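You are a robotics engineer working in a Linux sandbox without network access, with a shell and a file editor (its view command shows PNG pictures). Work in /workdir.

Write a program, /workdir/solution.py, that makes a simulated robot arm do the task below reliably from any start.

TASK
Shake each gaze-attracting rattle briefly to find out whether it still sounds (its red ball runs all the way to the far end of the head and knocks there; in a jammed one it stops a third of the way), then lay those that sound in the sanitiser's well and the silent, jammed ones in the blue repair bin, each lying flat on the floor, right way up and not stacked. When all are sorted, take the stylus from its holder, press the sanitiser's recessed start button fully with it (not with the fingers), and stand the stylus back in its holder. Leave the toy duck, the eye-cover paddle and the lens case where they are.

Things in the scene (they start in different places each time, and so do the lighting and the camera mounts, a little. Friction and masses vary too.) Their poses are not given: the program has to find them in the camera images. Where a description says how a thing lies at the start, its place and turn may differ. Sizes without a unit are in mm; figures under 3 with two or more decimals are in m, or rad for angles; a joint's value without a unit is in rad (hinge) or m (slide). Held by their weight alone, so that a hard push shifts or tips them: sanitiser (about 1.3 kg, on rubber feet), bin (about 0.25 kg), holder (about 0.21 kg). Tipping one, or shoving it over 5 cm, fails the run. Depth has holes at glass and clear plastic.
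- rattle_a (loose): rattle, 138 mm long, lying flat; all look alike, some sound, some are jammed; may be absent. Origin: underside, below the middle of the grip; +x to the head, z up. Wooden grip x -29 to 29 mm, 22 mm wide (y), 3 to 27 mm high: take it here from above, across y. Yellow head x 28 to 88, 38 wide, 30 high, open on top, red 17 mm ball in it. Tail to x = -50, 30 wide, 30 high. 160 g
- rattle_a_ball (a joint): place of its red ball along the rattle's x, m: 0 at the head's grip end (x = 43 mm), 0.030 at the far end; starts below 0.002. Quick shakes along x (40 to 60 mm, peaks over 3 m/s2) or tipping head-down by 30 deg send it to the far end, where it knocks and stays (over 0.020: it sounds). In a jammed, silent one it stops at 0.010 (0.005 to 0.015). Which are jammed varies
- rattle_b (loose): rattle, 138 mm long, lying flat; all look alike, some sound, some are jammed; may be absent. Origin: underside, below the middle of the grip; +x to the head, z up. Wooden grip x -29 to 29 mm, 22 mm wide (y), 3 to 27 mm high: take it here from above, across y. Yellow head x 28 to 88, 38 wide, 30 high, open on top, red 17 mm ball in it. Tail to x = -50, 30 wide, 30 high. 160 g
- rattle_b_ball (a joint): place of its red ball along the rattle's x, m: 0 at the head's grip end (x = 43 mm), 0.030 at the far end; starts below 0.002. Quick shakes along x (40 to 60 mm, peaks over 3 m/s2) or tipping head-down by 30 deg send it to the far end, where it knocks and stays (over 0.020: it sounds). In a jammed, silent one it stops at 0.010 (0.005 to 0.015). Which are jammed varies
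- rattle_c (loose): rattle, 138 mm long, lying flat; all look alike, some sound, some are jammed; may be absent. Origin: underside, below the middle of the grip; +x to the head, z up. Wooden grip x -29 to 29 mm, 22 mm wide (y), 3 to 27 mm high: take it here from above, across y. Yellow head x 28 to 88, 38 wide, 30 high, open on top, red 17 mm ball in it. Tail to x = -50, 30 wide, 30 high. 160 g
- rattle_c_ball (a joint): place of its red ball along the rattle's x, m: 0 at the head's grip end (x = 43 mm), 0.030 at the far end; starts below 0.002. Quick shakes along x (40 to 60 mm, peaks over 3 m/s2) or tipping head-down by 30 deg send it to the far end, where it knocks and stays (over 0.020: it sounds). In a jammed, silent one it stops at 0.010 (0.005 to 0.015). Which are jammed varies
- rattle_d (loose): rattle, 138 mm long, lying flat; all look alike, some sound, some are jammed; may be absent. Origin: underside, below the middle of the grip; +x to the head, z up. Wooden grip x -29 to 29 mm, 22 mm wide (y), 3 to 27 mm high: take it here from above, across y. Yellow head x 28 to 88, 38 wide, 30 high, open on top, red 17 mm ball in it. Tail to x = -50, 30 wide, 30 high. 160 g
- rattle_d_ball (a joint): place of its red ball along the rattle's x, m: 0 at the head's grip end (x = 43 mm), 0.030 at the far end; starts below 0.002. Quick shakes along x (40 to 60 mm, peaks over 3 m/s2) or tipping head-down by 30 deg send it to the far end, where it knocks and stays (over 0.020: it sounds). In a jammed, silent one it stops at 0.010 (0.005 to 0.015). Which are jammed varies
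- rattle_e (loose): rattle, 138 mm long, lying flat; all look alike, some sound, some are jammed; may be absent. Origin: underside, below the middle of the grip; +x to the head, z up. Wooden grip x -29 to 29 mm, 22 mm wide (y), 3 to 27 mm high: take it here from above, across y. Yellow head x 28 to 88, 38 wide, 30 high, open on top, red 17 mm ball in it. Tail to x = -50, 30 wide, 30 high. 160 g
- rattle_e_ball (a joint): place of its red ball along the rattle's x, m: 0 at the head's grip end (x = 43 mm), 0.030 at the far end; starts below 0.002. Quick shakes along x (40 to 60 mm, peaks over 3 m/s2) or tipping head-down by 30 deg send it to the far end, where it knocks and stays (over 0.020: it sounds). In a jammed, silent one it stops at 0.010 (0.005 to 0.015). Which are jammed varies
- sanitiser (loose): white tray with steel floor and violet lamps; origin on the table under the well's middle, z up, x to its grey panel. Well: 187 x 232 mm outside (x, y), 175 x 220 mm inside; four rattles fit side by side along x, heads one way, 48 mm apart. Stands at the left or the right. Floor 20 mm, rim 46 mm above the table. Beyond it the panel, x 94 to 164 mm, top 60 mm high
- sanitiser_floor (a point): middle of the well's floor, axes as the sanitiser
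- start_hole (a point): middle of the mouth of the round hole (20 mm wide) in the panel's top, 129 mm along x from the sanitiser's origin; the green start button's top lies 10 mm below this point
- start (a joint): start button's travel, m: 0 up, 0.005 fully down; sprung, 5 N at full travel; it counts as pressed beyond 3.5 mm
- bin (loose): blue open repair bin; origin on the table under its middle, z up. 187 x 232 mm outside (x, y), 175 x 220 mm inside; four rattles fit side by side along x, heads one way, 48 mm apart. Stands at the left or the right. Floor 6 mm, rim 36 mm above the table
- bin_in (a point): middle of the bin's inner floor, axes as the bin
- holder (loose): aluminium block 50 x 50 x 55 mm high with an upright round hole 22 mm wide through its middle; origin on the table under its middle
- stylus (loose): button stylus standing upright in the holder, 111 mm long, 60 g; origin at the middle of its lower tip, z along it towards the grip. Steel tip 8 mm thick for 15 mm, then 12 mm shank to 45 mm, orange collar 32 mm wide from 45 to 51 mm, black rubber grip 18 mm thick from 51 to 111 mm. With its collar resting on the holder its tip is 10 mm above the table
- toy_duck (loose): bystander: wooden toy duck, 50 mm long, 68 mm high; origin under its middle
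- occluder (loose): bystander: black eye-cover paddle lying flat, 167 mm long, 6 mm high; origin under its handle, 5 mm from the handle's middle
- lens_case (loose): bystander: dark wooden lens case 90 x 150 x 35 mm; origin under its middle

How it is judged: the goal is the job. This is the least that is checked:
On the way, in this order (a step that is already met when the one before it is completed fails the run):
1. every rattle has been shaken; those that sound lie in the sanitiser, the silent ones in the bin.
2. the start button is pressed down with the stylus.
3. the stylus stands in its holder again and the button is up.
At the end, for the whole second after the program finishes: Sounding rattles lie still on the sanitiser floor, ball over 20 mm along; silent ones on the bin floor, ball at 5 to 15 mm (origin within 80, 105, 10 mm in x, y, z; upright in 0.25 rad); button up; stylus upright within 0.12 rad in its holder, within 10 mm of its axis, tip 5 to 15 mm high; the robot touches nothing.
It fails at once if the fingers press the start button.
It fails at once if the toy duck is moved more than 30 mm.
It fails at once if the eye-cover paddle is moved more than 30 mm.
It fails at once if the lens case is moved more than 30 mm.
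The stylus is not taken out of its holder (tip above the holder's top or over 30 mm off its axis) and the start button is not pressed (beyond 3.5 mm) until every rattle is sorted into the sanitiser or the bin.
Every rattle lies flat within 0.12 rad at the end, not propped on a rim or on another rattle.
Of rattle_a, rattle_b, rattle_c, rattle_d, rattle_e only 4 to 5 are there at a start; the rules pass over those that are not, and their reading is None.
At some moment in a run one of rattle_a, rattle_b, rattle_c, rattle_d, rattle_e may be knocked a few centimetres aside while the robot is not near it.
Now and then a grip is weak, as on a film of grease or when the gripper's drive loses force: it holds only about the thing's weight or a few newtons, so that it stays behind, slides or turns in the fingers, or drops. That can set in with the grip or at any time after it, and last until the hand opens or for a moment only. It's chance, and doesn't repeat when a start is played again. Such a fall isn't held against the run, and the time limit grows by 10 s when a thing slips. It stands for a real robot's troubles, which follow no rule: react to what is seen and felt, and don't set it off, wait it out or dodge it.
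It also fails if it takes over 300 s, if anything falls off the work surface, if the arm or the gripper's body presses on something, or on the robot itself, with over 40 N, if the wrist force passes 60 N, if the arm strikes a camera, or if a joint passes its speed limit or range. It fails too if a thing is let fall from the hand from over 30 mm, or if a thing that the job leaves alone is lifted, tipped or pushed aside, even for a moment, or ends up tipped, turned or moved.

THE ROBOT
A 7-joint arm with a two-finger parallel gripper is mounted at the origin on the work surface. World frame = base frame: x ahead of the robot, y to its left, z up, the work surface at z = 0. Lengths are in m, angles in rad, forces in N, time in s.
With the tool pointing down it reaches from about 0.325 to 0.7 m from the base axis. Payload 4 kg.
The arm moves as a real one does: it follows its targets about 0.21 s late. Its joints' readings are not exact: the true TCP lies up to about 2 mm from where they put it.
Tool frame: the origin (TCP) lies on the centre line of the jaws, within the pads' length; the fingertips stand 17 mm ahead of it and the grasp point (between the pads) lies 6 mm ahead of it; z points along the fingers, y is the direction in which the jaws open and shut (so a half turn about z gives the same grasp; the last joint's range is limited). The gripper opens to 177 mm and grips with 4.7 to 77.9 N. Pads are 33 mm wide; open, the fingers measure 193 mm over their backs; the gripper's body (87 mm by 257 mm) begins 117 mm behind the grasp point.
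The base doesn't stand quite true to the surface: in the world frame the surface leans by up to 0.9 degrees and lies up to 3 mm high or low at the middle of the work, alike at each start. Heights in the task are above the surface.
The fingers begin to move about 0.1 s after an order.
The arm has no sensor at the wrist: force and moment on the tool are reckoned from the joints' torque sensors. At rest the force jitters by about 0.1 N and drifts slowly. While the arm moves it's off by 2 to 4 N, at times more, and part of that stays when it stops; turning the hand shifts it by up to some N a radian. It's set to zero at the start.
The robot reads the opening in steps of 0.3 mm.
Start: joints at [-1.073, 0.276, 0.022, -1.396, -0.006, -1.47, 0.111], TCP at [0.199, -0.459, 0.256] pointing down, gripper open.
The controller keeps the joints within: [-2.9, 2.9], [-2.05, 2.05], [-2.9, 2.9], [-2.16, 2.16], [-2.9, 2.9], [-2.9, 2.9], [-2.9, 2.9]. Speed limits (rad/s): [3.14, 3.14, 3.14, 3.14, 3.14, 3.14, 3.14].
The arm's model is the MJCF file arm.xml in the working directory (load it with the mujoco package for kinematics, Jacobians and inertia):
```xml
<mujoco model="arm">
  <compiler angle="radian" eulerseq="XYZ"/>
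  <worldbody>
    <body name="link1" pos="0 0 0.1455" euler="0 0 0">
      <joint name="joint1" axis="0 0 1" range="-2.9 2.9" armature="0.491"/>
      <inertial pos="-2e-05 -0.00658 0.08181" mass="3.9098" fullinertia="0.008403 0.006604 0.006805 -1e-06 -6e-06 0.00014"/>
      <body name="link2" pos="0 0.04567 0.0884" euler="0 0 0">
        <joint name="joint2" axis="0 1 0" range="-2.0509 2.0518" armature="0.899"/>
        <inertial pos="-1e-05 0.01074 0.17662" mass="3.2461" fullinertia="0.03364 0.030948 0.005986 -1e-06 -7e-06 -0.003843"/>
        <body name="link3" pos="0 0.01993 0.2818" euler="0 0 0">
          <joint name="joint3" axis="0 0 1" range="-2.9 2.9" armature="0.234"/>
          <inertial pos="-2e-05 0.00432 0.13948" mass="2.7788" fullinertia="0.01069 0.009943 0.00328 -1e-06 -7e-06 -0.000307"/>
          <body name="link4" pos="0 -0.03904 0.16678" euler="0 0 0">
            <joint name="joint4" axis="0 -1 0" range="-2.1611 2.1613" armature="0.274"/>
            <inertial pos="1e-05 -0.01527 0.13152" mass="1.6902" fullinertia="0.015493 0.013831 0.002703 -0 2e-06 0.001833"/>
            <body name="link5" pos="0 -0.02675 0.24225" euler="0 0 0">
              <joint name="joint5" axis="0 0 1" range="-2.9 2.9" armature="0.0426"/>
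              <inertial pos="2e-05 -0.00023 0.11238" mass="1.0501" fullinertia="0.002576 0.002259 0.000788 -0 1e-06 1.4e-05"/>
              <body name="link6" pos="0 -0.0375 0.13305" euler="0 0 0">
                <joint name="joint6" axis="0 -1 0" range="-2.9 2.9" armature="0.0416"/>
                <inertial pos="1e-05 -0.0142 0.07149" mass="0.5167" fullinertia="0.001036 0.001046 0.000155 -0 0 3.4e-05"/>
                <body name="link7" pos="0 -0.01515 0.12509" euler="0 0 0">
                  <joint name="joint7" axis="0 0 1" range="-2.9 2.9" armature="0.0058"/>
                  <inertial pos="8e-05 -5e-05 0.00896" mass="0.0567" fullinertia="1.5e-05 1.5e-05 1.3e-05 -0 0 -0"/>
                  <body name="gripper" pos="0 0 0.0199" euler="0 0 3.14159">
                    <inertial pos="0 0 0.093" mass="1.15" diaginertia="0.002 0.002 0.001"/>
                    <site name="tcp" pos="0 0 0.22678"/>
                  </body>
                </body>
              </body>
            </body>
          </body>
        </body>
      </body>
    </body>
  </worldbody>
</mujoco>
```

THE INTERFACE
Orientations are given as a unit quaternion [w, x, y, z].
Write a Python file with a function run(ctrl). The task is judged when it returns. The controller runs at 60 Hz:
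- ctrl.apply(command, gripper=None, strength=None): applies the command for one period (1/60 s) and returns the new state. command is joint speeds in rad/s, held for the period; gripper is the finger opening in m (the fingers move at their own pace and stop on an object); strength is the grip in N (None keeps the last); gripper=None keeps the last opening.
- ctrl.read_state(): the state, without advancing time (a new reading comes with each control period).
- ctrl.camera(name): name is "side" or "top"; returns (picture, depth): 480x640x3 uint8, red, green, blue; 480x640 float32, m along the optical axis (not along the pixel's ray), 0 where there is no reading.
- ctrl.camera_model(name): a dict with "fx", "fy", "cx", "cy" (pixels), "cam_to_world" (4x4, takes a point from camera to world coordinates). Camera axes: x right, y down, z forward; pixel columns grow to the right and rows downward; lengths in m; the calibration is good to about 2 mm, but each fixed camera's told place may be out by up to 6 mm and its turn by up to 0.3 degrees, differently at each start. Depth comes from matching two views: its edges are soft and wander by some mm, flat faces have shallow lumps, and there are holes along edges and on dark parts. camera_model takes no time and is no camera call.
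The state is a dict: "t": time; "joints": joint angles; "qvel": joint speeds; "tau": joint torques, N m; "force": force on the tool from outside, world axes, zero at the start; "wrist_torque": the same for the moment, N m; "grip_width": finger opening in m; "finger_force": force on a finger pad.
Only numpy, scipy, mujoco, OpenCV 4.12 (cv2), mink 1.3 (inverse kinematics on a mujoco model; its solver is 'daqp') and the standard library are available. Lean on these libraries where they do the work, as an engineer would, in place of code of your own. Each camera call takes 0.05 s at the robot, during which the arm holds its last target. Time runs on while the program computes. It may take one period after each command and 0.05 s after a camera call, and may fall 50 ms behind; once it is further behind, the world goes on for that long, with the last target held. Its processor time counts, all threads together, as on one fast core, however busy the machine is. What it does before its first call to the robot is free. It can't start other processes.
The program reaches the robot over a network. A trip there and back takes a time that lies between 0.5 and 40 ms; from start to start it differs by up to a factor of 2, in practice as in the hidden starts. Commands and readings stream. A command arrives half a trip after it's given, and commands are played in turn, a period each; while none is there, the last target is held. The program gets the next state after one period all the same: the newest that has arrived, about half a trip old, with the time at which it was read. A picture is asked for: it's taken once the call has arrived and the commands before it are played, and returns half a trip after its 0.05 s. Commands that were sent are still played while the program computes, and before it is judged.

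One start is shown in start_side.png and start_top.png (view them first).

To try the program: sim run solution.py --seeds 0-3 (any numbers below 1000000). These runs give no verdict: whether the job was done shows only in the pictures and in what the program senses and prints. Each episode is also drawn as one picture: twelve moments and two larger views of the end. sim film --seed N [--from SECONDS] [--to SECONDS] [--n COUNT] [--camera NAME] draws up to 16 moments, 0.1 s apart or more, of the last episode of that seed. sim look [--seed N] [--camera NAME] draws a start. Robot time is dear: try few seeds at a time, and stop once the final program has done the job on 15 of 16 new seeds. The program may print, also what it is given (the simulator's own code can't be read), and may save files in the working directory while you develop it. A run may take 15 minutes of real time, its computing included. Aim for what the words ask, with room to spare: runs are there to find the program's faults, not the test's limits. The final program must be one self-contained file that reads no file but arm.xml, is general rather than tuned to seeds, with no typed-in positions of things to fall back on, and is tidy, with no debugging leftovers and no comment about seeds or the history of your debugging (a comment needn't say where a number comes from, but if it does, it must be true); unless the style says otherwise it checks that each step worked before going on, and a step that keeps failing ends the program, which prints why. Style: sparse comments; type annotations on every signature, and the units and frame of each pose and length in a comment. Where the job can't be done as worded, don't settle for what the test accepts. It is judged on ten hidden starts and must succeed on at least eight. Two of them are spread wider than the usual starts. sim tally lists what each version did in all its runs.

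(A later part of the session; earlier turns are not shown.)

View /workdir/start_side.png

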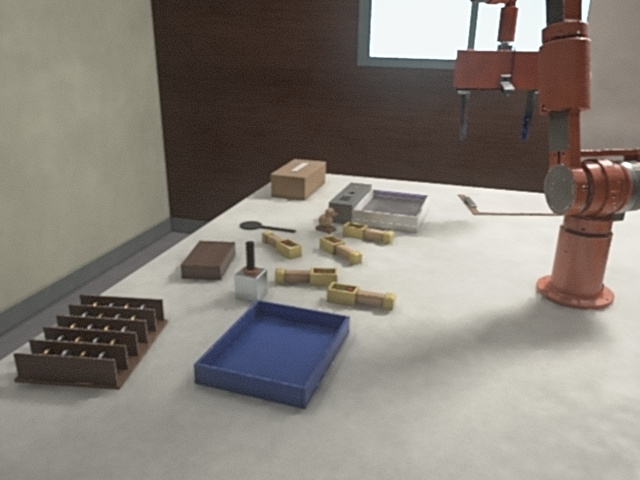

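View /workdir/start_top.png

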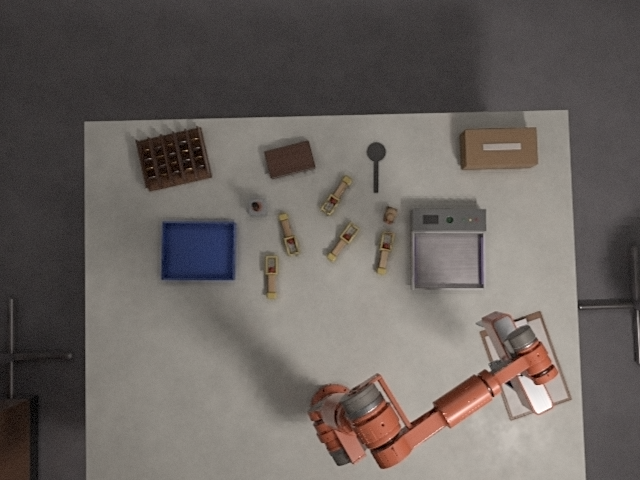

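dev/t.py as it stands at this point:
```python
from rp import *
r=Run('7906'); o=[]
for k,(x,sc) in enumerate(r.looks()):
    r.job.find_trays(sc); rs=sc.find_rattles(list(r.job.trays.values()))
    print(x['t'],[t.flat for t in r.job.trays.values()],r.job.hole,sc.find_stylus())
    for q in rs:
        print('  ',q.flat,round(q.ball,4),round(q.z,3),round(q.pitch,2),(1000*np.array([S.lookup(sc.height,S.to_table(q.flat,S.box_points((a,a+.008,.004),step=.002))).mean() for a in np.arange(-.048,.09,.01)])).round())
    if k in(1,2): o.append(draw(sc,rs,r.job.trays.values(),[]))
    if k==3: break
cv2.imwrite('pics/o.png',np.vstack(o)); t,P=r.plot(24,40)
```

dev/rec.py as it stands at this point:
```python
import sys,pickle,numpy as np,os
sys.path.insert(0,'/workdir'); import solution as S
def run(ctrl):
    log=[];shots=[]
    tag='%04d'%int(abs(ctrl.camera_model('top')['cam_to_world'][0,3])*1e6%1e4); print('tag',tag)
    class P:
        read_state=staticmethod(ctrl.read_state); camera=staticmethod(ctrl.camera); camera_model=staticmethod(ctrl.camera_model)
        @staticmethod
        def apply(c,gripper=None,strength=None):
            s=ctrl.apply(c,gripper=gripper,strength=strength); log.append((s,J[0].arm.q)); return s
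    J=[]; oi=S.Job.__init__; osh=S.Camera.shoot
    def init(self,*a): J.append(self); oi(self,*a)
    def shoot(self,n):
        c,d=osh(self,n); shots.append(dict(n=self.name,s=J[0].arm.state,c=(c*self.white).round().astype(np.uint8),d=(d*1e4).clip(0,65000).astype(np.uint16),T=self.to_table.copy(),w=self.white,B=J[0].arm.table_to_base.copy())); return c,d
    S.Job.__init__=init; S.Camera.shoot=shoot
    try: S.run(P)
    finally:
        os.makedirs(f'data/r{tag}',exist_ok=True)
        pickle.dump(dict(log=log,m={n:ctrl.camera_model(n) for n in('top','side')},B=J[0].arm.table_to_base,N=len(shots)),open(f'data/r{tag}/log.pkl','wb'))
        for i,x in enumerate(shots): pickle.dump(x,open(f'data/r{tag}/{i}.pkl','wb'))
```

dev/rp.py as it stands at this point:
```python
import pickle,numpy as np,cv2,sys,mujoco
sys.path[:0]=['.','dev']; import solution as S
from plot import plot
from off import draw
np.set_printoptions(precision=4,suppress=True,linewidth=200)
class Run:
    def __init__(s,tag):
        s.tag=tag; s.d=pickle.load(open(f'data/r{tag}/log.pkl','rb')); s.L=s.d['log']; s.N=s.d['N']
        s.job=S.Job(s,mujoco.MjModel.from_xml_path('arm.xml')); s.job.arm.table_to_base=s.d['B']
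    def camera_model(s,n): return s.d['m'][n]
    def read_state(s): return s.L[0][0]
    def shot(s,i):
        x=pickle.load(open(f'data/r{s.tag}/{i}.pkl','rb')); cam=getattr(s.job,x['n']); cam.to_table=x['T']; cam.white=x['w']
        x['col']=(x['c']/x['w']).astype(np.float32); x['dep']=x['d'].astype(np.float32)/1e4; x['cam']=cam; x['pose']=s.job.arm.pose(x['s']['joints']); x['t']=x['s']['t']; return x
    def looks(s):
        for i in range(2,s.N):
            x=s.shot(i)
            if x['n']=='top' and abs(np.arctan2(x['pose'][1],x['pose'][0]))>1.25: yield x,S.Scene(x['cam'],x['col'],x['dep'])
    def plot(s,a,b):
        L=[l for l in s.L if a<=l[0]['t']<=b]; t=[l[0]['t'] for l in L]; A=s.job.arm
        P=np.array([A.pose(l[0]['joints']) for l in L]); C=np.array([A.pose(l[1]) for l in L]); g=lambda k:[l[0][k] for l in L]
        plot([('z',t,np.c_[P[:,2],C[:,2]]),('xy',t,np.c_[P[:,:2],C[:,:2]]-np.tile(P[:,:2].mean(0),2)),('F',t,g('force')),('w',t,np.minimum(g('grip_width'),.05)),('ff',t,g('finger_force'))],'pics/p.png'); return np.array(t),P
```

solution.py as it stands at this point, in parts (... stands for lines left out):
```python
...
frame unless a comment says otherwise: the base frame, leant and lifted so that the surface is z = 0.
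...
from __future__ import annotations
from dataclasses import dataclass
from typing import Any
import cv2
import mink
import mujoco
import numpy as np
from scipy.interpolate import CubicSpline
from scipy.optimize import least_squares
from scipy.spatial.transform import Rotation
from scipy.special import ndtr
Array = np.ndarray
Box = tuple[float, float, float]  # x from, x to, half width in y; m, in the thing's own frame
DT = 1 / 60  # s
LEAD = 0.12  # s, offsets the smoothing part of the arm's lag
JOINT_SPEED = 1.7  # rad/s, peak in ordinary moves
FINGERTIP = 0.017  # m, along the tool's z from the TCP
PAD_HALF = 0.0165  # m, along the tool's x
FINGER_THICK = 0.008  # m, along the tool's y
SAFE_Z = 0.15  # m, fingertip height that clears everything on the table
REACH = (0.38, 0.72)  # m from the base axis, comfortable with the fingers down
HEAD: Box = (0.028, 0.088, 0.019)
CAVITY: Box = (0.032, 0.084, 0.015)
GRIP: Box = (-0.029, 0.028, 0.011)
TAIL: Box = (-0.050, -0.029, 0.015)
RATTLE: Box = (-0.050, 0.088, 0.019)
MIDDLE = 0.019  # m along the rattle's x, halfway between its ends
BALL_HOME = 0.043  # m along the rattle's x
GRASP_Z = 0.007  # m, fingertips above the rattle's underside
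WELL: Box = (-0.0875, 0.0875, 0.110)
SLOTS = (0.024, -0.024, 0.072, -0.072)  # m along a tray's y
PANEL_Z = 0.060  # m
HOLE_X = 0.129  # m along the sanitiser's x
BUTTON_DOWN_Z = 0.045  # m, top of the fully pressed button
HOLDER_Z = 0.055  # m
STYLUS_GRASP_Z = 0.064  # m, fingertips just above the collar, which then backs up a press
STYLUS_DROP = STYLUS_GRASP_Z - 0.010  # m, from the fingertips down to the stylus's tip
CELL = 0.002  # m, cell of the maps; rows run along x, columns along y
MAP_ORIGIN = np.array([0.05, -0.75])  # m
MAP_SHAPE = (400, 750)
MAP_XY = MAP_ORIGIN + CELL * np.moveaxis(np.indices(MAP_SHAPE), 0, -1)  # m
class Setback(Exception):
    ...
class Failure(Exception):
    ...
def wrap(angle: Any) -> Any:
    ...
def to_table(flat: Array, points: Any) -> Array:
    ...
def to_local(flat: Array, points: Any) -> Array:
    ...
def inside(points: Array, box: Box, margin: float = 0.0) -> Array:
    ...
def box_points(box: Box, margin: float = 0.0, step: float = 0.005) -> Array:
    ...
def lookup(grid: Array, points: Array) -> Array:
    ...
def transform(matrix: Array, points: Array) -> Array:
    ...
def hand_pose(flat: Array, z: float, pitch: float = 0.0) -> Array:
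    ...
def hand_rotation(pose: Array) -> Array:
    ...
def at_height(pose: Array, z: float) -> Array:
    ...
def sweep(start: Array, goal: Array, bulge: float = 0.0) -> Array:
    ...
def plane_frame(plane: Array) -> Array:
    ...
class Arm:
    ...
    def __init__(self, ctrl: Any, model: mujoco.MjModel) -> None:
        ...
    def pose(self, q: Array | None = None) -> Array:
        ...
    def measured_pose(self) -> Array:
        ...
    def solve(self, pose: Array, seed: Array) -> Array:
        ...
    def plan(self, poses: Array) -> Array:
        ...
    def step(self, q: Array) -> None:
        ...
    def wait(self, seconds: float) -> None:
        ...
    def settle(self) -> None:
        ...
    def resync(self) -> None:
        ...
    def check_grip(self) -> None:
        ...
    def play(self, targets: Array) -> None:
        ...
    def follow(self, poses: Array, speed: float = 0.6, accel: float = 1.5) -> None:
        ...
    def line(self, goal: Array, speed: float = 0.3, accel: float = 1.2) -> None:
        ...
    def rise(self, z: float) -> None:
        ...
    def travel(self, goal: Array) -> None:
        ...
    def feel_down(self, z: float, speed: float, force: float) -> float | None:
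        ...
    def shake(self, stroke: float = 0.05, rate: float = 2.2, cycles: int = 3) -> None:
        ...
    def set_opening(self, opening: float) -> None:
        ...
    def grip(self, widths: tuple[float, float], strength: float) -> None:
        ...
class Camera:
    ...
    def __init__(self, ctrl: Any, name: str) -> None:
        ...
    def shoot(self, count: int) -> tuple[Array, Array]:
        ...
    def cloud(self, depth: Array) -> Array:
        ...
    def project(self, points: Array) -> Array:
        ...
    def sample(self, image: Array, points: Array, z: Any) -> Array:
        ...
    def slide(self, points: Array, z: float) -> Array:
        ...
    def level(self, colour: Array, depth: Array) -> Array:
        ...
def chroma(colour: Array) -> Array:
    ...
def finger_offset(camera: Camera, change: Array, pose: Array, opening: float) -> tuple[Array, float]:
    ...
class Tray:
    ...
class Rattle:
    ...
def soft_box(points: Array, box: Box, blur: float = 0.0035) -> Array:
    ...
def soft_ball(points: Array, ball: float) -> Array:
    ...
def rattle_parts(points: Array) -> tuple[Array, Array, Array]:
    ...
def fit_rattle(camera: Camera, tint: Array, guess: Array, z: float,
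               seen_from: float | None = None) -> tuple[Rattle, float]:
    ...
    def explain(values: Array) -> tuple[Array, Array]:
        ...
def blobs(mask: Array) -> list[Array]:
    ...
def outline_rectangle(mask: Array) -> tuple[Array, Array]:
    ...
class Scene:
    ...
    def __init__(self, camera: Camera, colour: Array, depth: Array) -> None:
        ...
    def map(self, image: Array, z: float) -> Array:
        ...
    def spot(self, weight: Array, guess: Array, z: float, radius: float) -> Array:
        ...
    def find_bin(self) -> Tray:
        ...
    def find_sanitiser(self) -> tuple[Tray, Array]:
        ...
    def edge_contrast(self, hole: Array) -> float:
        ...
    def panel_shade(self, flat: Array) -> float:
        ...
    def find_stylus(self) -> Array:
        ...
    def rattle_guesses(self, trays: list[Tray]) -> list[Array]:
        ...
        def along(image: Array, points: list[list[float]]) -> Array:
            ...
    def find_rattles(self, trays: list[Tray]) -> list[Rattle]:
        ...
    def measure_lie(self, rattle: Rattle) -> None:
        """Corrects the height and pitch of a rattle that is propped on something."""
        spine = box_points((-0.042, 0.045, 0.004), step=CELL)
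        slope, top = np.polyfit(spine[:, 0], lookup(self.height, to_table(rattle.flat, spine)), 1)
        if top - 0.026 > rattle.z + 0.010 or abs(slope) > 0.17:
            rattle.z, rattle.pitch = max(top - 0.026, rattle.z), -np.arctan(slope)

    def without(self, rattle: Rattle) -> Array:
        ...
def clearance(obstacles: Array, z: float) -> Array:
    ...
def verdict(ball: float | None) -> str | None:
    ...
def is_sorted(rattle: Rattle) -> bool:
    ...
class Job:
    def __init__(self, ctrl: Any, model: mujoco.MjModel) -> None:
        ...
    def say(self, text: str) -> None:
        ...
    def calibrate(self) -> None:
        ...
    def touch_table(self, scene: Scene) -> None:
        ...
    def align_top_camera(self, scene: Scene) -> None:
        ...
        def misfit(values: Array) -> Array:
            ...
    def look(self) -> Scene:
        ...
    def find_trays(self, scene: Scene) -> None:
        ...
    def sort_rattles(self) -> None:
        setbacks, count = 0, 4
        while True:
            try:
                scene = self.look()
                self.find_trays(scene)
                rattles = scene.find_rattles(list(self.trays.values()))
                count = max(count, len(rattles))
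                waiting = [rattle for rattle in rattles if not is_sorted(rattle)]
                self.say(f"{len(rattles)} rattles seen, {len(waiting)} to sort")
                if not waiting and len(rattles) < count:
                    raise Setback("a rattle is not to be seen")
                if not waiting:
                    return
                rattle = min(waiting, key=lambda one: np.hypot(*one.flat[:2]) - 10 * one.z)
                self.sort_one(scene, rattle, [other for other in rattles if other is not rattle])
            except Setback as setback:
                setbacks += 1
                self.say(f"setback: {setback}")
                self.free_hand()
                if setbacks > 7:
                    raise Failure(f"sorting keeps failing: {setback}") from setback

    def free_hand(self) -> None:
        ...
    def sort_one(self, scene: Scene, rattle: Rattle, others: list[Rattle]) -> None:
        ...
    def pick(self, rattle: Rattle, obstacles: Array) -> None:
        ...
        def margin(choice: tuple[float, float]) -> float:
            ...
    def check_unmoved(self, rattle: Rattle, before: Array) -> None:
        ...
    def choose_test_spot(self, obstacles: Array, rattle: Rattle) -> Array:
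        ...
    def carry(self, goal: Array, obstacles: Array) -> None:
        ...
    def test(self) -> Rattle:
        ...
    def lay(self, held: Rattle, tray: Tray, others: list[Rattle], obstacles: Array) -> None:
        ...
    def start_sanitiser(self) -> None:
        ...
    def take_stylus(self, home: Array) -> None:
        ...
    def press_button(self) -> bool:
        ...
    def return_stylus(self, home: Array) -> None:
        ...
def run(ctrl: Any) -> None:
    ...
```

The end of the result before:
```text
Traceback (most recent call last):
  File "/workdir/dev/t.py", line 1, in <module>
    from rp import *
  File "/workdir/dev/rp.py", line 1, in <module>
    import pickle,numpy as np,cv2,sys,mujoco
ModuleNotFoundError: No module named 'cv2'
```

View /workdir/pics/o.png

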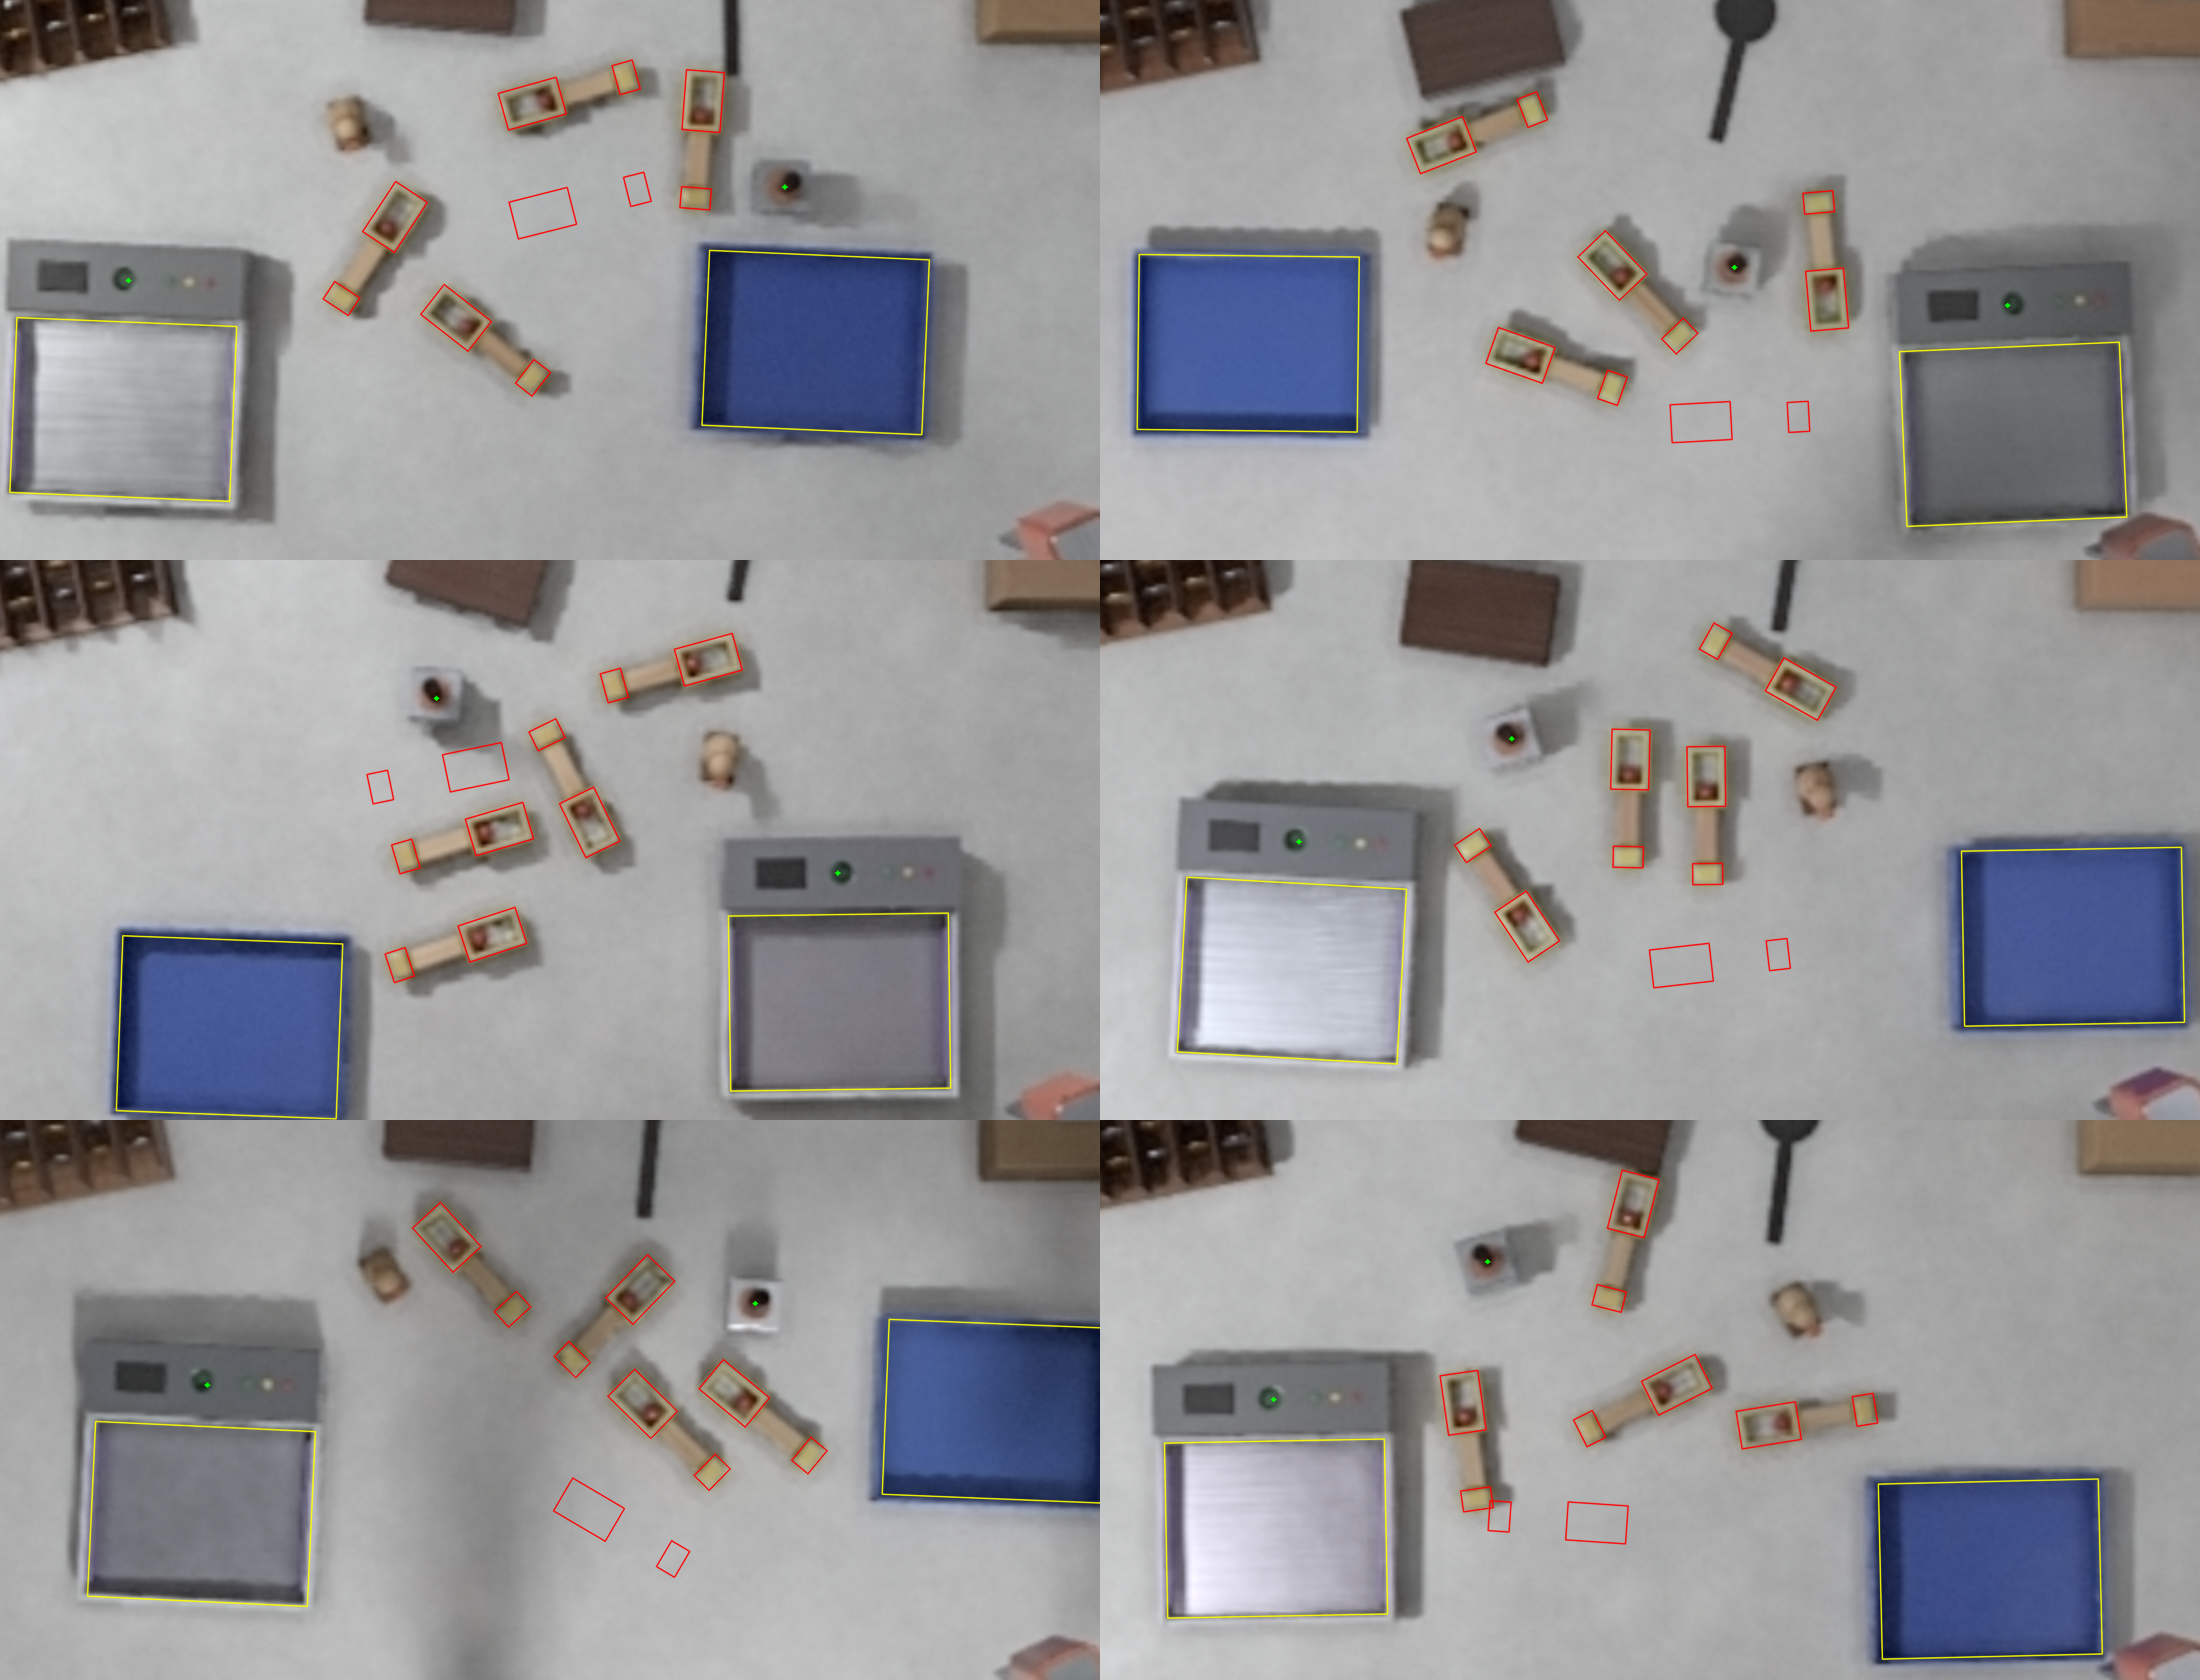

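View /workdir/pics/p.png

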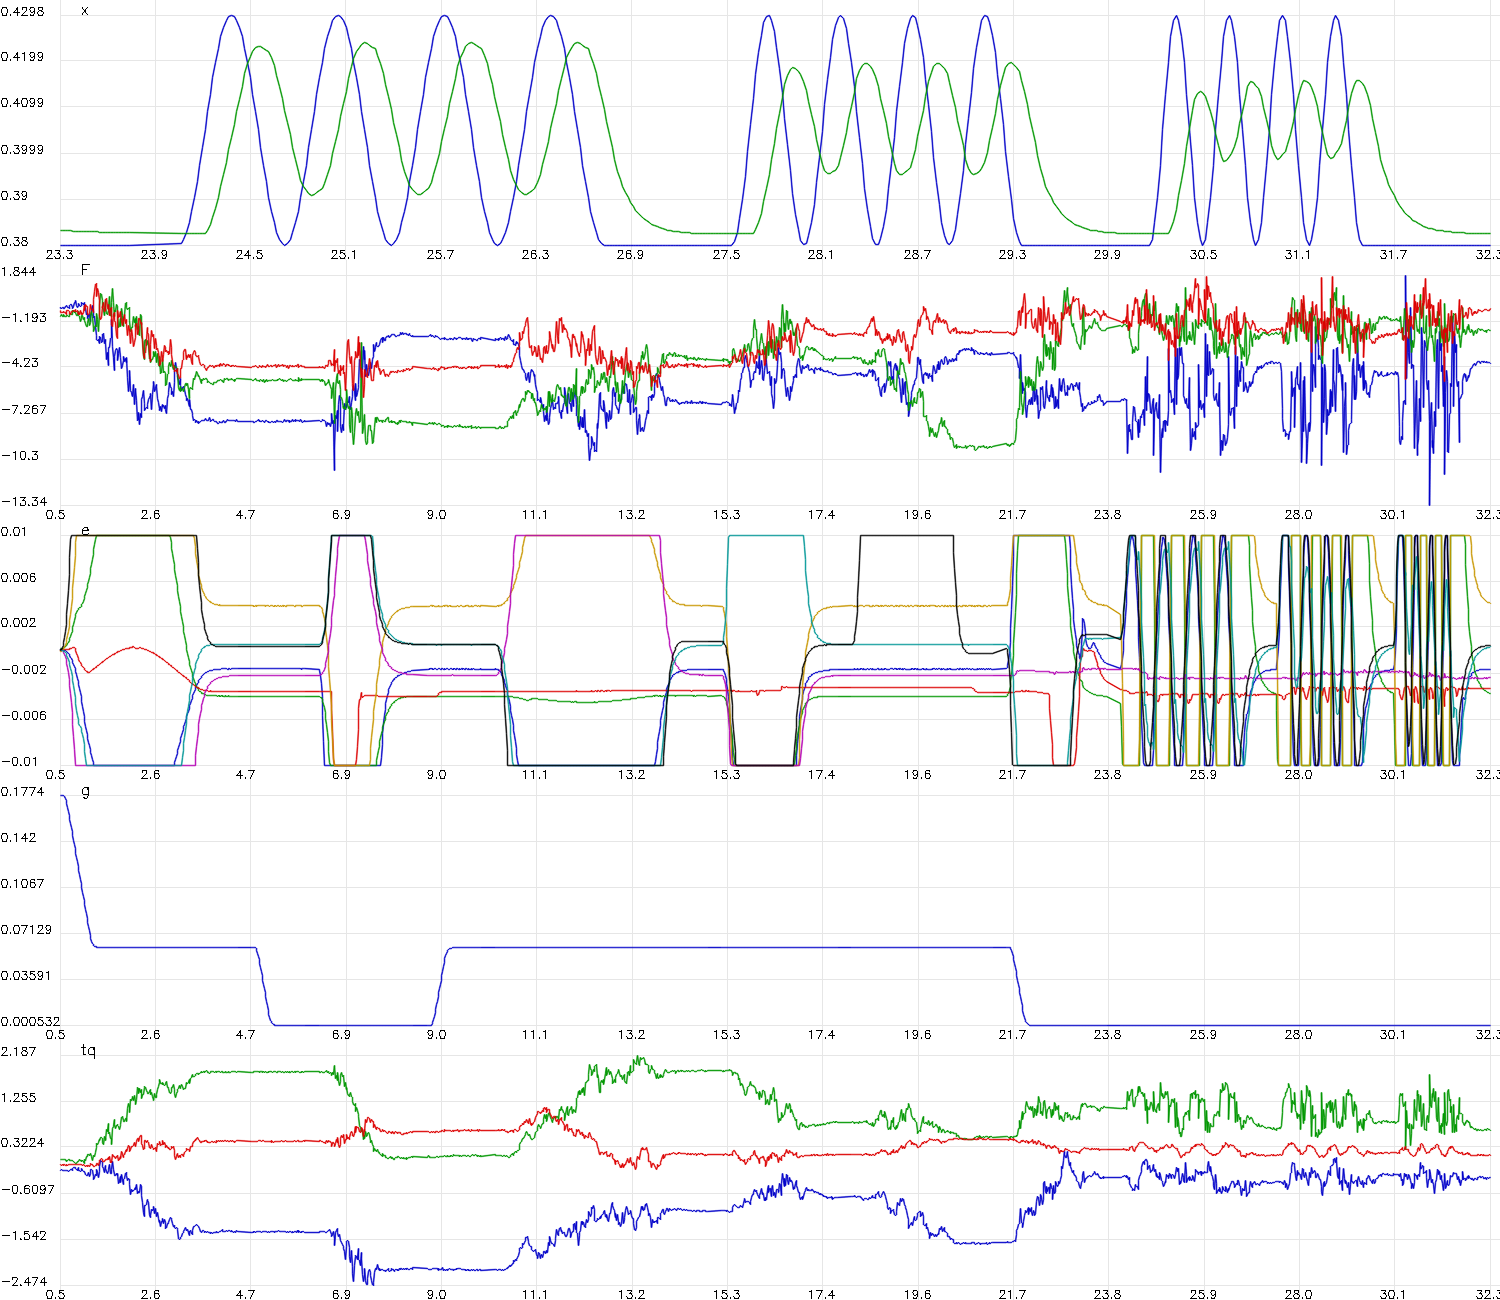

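```bash
cd /workdir; ls data data/r7906 | head -20; python dev/t.py
```

```text
data:
cap0_907.pkl
cap1_905.pkl
cap2_906.pkl
cap3_903.pkl
cap4_2936.pkl
cap5_2939.pkl
ex1.pkl
ex1_0.pkl
ex1_1.pkl
ex1_2.pkl
ex1_3.pkl
ex1_4.pkl
ex1_5.pkl
ex1_6.pkl
ex1_7.pkl
ex1_8.pkl
r7906

data/r7906:
Traceback (most recent call last):
  File "/workdir/dev/t.py", line 10, in <module>
    cv2.imwrite('pics/o.png',np.vstack(o)); t,P=r.plot(24,40)
                             ~~~~~~~~~^^^
ValueError: need at least one array to concatenate
```

```bash
cd /workdir; rm data/ex1*; python - <<'E'
s=open('solution.py').read()
s=s.replace("box_points((-0.042, 0.045, 0.004), step=CELL)","box_points((-0.042, 0.022, 0.004), step=CELL)").replace(" or abs(slope) > 0.17:",":")
s=s.replace('''        setbacks, count = 0, 4
        while True:
''','''        setbacks, count = 0, 4
        for _ in range(9):
''')
open('solution.py','w').write(s)
E
time sim run dev/rec.py --seeds 0; python dev/t.py
```

```text
seed 0: ran (198.12 s, 4.28 s of it while the program computed)
  peaks (forces smoothed over 0.04 s; joint_speed as a share of its limit): {'wrist_N': 30.66, 'joint_speed': 0.66}
  printed:
    tag 7906
       4.9 s  table felt +2.4 mm from where it was seen
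       8.8 s  fingers at [ 0.36 -0.17  0.16  1.13 -0.8 ] seen [4.  0.3] mm off, match 0.98
       9.9 s  fingers at [ 0.4  -0.07  0.16  1.4  -0.8 ] seen [5.1 0.2] mm off, match 0.98
      11.4 s  fingers at [ 0.37  0.14  0.16  1.93 -0.8 ] seen [6.4 1.3] mm off, match 0.97
      17.1 s  fingers at [ 0.37  0.14  0.16 -1.22 -0.8 ] seen [3.1 6. ] mm off, match 0.92
      18.7 s  fingers at [ 0.4  -0.07  0.16 -1.74 -0.8 ] seen [4.6 6.3] mm off, match 0.97
      19.7 s  fingers at [ 0.36 -0.17  0.16 -2.01 -0.8 ] seen [5.2 6.4] mm off, match 0.97
      20.7 s  shift [-4.8 -3.4  0.2 -2.9] res [ 0.5 -0.5  0.8 -0.4  0.7  0.6 -0.7 -0.1 -0.6  0.1 -0.7  0.4  0.1 -0.9]
      22.7 s  4 rattles seen, 4 to sort
      34.3 s  in hand [-0.9 -0.4  0. ] ball 0.030570992369493875 q 0.91
      34.3 s  ball at 31 mm: to the sanitiser
      39.1 s  laid -0.1
      41.1 s  4 rattles seen, 3 to sort
      51.9 s  in hand [-17.4  -2.1   0. ] ball None q 0.00
      54.9 s  in hand [-17.5  -2.1   0. ] ball None q 0.00
      57.8 s  in hand [-17.4  -2.3   0. ] ball None q 0.00
      57.8 s  setback: the ball's place stays unclear
      62.2 s  4 rattles seen, 3 to sort
      71.9 s  in hand [-17.4  -1.4   0. ] ball None q 0.00
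      74.9 s  in hand [-16.4  -1.3   0. ] ball 0.0249821058000323 q 0.00
      77.8 s  in hand [-16.3  -1.3   0. ] ball 0.02508994021791719 q 0.00
      77.8 s  setback: the ball's place stays unclear
      82.1 s  4 rattles seen, 3 to sort
      91.6 s  in hand [-15.6   0.4   0. ] ball None q 0.00
      94.6 s  in hand [-15.5   0.4   0. ] ball None q 0.00
      97.5 s  in hand [-16.2   0.4   0. ] ball None q 0.00
      97.5 s  setback: the ball's place stays unclear
     101.8 s  4 rattles seen, 3 to sort
     111.2 s  in hand [-16.4  -1.4   0. ] ball 0.0242981969067188 q 0.00
     114.2 s  in hand [49.1 -1.2  0. ] ball None q 0.74
     117.2 s  in hand [-16.5  -1.6   0. ] ball 0.02451171875180892 q 0.00
     117.2 s  setback: the ball's place stays unclear
     121.4 s  4 rattles seen, 3 to sort
     130.2 s  in hand [49.1 -1.2  0. ] ball None q 0.74
     133.1 s  in hand [-16.7  -1.6   0. ] ball 0.025842856037626767 q 0.00
     136.1 s  in hand [-16.6  -1.5   0. ] ball 0.025459367576282876 q 0.00
     136.1 s  setback: the ball's place stays unclear
     140.4 s  4 rattles seen, 3 to sort
     149.8 s  in hand [-15.6   2.4   0. ] ball 0.025146111275312938 q 0.00
     152.8 s  in hand [-15.6   2.2   0. ] ball 0.024777785612904966 q 0.00
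     155.7 s  in hand [-14.7   2.2   0. ] ball None q 0.00
     155.7 s  setback: the ball's place stays unclear
     160.0 s  4 rattles seen, 3 to sort
     169.1 s  in hand [95.9  8.6  0. ] ball None q 0.00
     172.1 s  in hand [95.9  9.1  0. ] ball None q 0.00
     175.0 s  in hand [95.8  8.7  0. ] ball None q 0.00
     175.0 s  setback: the ball's place stays unclear
     179.2 s  4 rattles seen, 3 to sort
     188.4 s  in hand [49.2 -1.2  0. ] ball None q 0.74
     191.3 s  in hand [49.  -1.2  0. ] ball None q 0.74
     194.3 s  in hand [-16.7  -1.6   0. ] ball 0.024403582624285887 q 0.00
     194.3 s  setback: the ball's place stays unclear
     196.3 s  stopped: sorting keeps failing: the ball's place stays unclear
seed 0 drawn, picture: /workdir/pics/film_11_0.png
1 run
22.7333 [array([ 0.3941,  0.3536, -0.0534]), array([ 0.4278, -0.4274,  0.016 ])] [0.523  0.3467] [0.6255 0.1341]
   [ 0.5299 -0.0616  0.0126] 0.0 0.0 0.0 [25. 27. 25. 26. 28. 30. 31. 30. 27. 25. 18. 12. 13. 15.]
   [ 0.5468  0.0166 -0.0216] 0.0004 0.0 0.0 [21. 30. 28. 27. 28. 30. 28. 29. 27. 27. 22. 17. 17. 20.]
   [ 0.7036 -0.1046 -2.0818] 0.0016 0.0 0.0 [20. 26. 22. 20. 18. 18. 19. 24. 24. 24. 18. 16. 18. 13.]
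   [ 0.4858  0.1506 -2.5556] 0.0006 0.0 0.0 [24. 26. 24. 24. 24. 24. 22. 22. 21. 19. 11. 14. 16.  6.]
41.125 [array([ 0.3936,  0.3533, -0.0517]), array([ 0.4278, -0.4275,  0.0169])] [0.5224 0.3467] [0.6252 0.1341]
   [ 0.5298 -0.0615  0.0141] 0.0002 0.0 0.0 [25. 28. 26. 27. 28. 29. 28. 30. 25. 22. 16. 12. 13. 15.]
   [ 0.3782  0.3773 -0.0267] 0.0285 0.02 0.0 [42. 52. 50. 49. 47. 45. 44. 41. 34. 30. 32. 39. 44. 40.]
   [ 0.5467  0.0166 -0.0201] 0.0004 0.0 0.0 [22. 30. 26. 25. 26. 26. 25. 25. 25. 26. 21. 17. 17. 20.]
   [ 0.7036 -0.1046 -2.0824] 0.0016 0.0 0.0 [17. 24. 21. 20. 19. 20. 21. 24. 26. 24. 19. 15. 17. 11.]
62.2 [array([ 0.3934,  0.3536, -0.054 ]), array([ 0.4279, -0.4273,  0.0157])] [0.5222 0.3466] [0.6255 0.1343]
   [ 0.3601  0.3817 -0.0285] 0.028 0.02 0.0 [50. 53. 52. 51. 50. 48. 47. 42. 34. 29. 29. 37. 39. 36.]
   [ 0.5468  0.0167 -0.0221] 0.0004 0.0 0.0 [22. 30. 30. 29. 28. 29. 28. 28. 27. 26. 23. 17. 17. 18.]
   [ 0.7037 -0.1045 -2.0828] 0.0017 0.0 0.0 [20. 26. 22. 20. 19. 19. 20. 24. 25. 25. 18. 15. 19. 13.]
   [ 0.4551 -0.0901  1.7145] 0.0103 0.0 0.0 [25. 30. 29. 28. 29. 27. 25. 25. 19. 19. 20. 17. 18. 19.]
82.1083 [array([ 0.3934,  0.3537, -0.0538]), array([ 0.4278, -0.4273,  0.0161])] [0.5222 0.3467] [0.6252 0.134 ]
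   [ 0.36    0.3817 -0.0283] 0.0281 0.02 0.0 [49. 53. 52. 50. 48. 48. 46. 44. 37. 31. 32. 38. 40. 37.]
   [ 0.5467  0.0167 -0.0236] 0.0004 0.0 0.0 [26. 30. 28. 30. 30. 31. 30. 29. 27. 26. 22. 16. 16. 19.]
   [ 0.7036 -0.1046 -2.0818] 0.0015 0.0 0.0 [18. 26. 21. 20. 20. 20. 23. 23. 24. 25. 20. 16. 19. 16.]
   [ 0.4355 -0.0901  1.7134] 0.0105 0.0 0.0 [27. 27. 22. 23. 24. 27. 26. 25. 21. 21. 21. 15. 18. 18.]

real	5m1.029s
user	0m0.038s
sys	0m0.000s
```

```bash
cd /workdir; cat > dev/t.py <<'E'
from rp import *
r=Run('7906'); o=[]
for i in range(r.N):
    x=r.shot(i)
    if x['n']=='top' and x['pose'][2]<.1 and len(o)<8 and (i%3==0 or not o):
        loc=np.stack(np.meshgrid(np.arange(-.02,.12,.0005),np.arange(-.05,.05,.0005)),-1); p=x['pose']; P=S.to_table(p[[0,1,3]],loc)
        c=x['cam'].sample(x['col'],P,p[2]+.017); t=S.chroma(c); print(i,x['t'],p)
        o.append(np.vstack([c*170,128+300*np.dstack([t[...,1],t[...,0],0*t[...,0]])]))
cv2.imwrite('pics/o.png',np.clip(np.hstack(o),0,255).astype(np.uint8)[...,::-1]); t,P=r.plot(23,40)
F=np.array([l[0]['force'] for l in r.L]); T=np.array([l[0]['t'] for l in r.L]); print(T[np.linalg.norm(F,axis=1)>18])
k=(t>31.3)&(t<34.3); from scipy.signal import savgol_filter as sg
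u=P[k,:2]@[np.cos(P[k][0,3]),np.sin(P[k][0,3])]; print(np.ptp(u),abs(sg(u,7,3,deriv=2,delta=1/60)).max(),np.ptp(P[k,2]))
E
python dev/t.py
```

View /workdir/pics/o.png

View /workdir/pics/p.png

```text
11 34.2583 [ 0.4302  0.0903  0.0235 -1.6897  0.0004]
15 51.9083 [ 0.4552 -0.0898  0.0256  1.7083  0.0023]
21 71.9167 [ 0.435  -0.09    0.0255  1.6988  0.0022]
27 91.6083 [ 0.4148 -0.0904  0.0254  1.6879  0.0019]
33 111.25 [ 0.4351 -0.0899  0.0255  1.6991  0.0023]
39 130.1667 [ 0.435  -0.09    0.0255  1.6987  0.0022]
45 149.8167 [ 0.3949 -0.0899  0.0254  1.6788  0.002 ]
51 169.1333 [ 0.3949 -0.0906  0.0255  1.3609 -0.0003]
[ 49.5583  49.575   49.5917  50.0083  50.4583  50.475   50.9083  50.925   52.5083  52.525   52.5417  52.9583  53.4083  53.425   53.8583  53.875   55.4667  55.4833  55.5     55.9167  55.9333  56.3667
  56.3833  56.8167  56.8333  56.85    69.5667  69.5833  70.0167  70.4667  70.9167  70.9333  72.5167  72.5333  72.55    72.9667  72.9833  73.4167  73.4333  73.8667  73.8833  75.475   75.4917  75.5083
  75.925   76.375   76.3917  76.825   76.8417  79.4083  79.4417  79.4583  79.475   79.4917  79.5083  79.525   79.5417  79.5583  79.575   79.5917  89.2583  89.275   89.7083  90.1583  90.6083  90.625
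  92.2083  92.6583  93.1083  93.125   93.5583  93.575   95.1667  95.1833  95.6167  96.0667  96.0833  96.5167  96.5333  99.1     99.1333  99.15    99.1667  99.1833  99.2     99.2167  99.2333  99.25
  99.2667  99.2833 108.9    108.9167 108.9333 109.35   109.8    109.8167 110.25   110.2667 111.85   111.8667 112.3    112.75   112.7667 113.2    113.2167 114.8083 114.825  114.8417 115.2583 115.275
 115.7083 115.725  116.1583 116.175  118.775  118.7917 118.8083 118.825  118.8417 118.8583 118.875  118.8917 118.9083 118.925  127.8167 127.8333 128.2667 128.7167 128.7333 129.1667 129.1833 130.7667
 130.7833 131.2167 131.2333 131.6667 131.6833 132.1167 132.1333 133.725  133.7417 134.175  134.625  134.6417 135.075  135.0917 137.6583 137.6917 137.7083 137.725  137.7417 137.7583 137.775  137.7917
 137.8083 137.825  137.8417 147.4667 147.4833 147.9167 148.3667 148.3833 148.8167 150.4167 150.4333 150.8667 151.3167 151.3333 151.7667 153.375  153.3917 153.825  154.275  154.2917 154.725  154.7417
 157.3083 157.3417 157.3583 157.375  157.3917 157.4083 157.425  157.4417 157.4583 157.475  157.4917 166.7833 166.8    167.2167 167.2333 167.6667 167.6833 168.1333 169.7333 169.75   170.1667 170.1833
 170.6167 170.6333 170.65   171.0833 172.6917 173.125  173.1417 173.575  173.5917 174.0417 176.6583 176.675  176.6917 176.7083 176.725  176.7417 176.7583 176.775  176.7917 176.8083 176.825  176.8417
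 176.8583 176.875  186.0333 186.05   186.4833 186.5    186.9333 186.95   187.3833 188.9833 189.     189.0167 189.4333 189.8833 189.9    190.3333 190.35   191.9417 191.9583 191.975  192.3917 192.4083
 192.8417 192.8583 193.2917 193.3083 195.9083 195.925  195.9417 195.9583 195.975  195.9917 196.0083 196.025  196.0417 196.0583]
0.056473839634195874 6.723261401628933 0.008407814991415099
```

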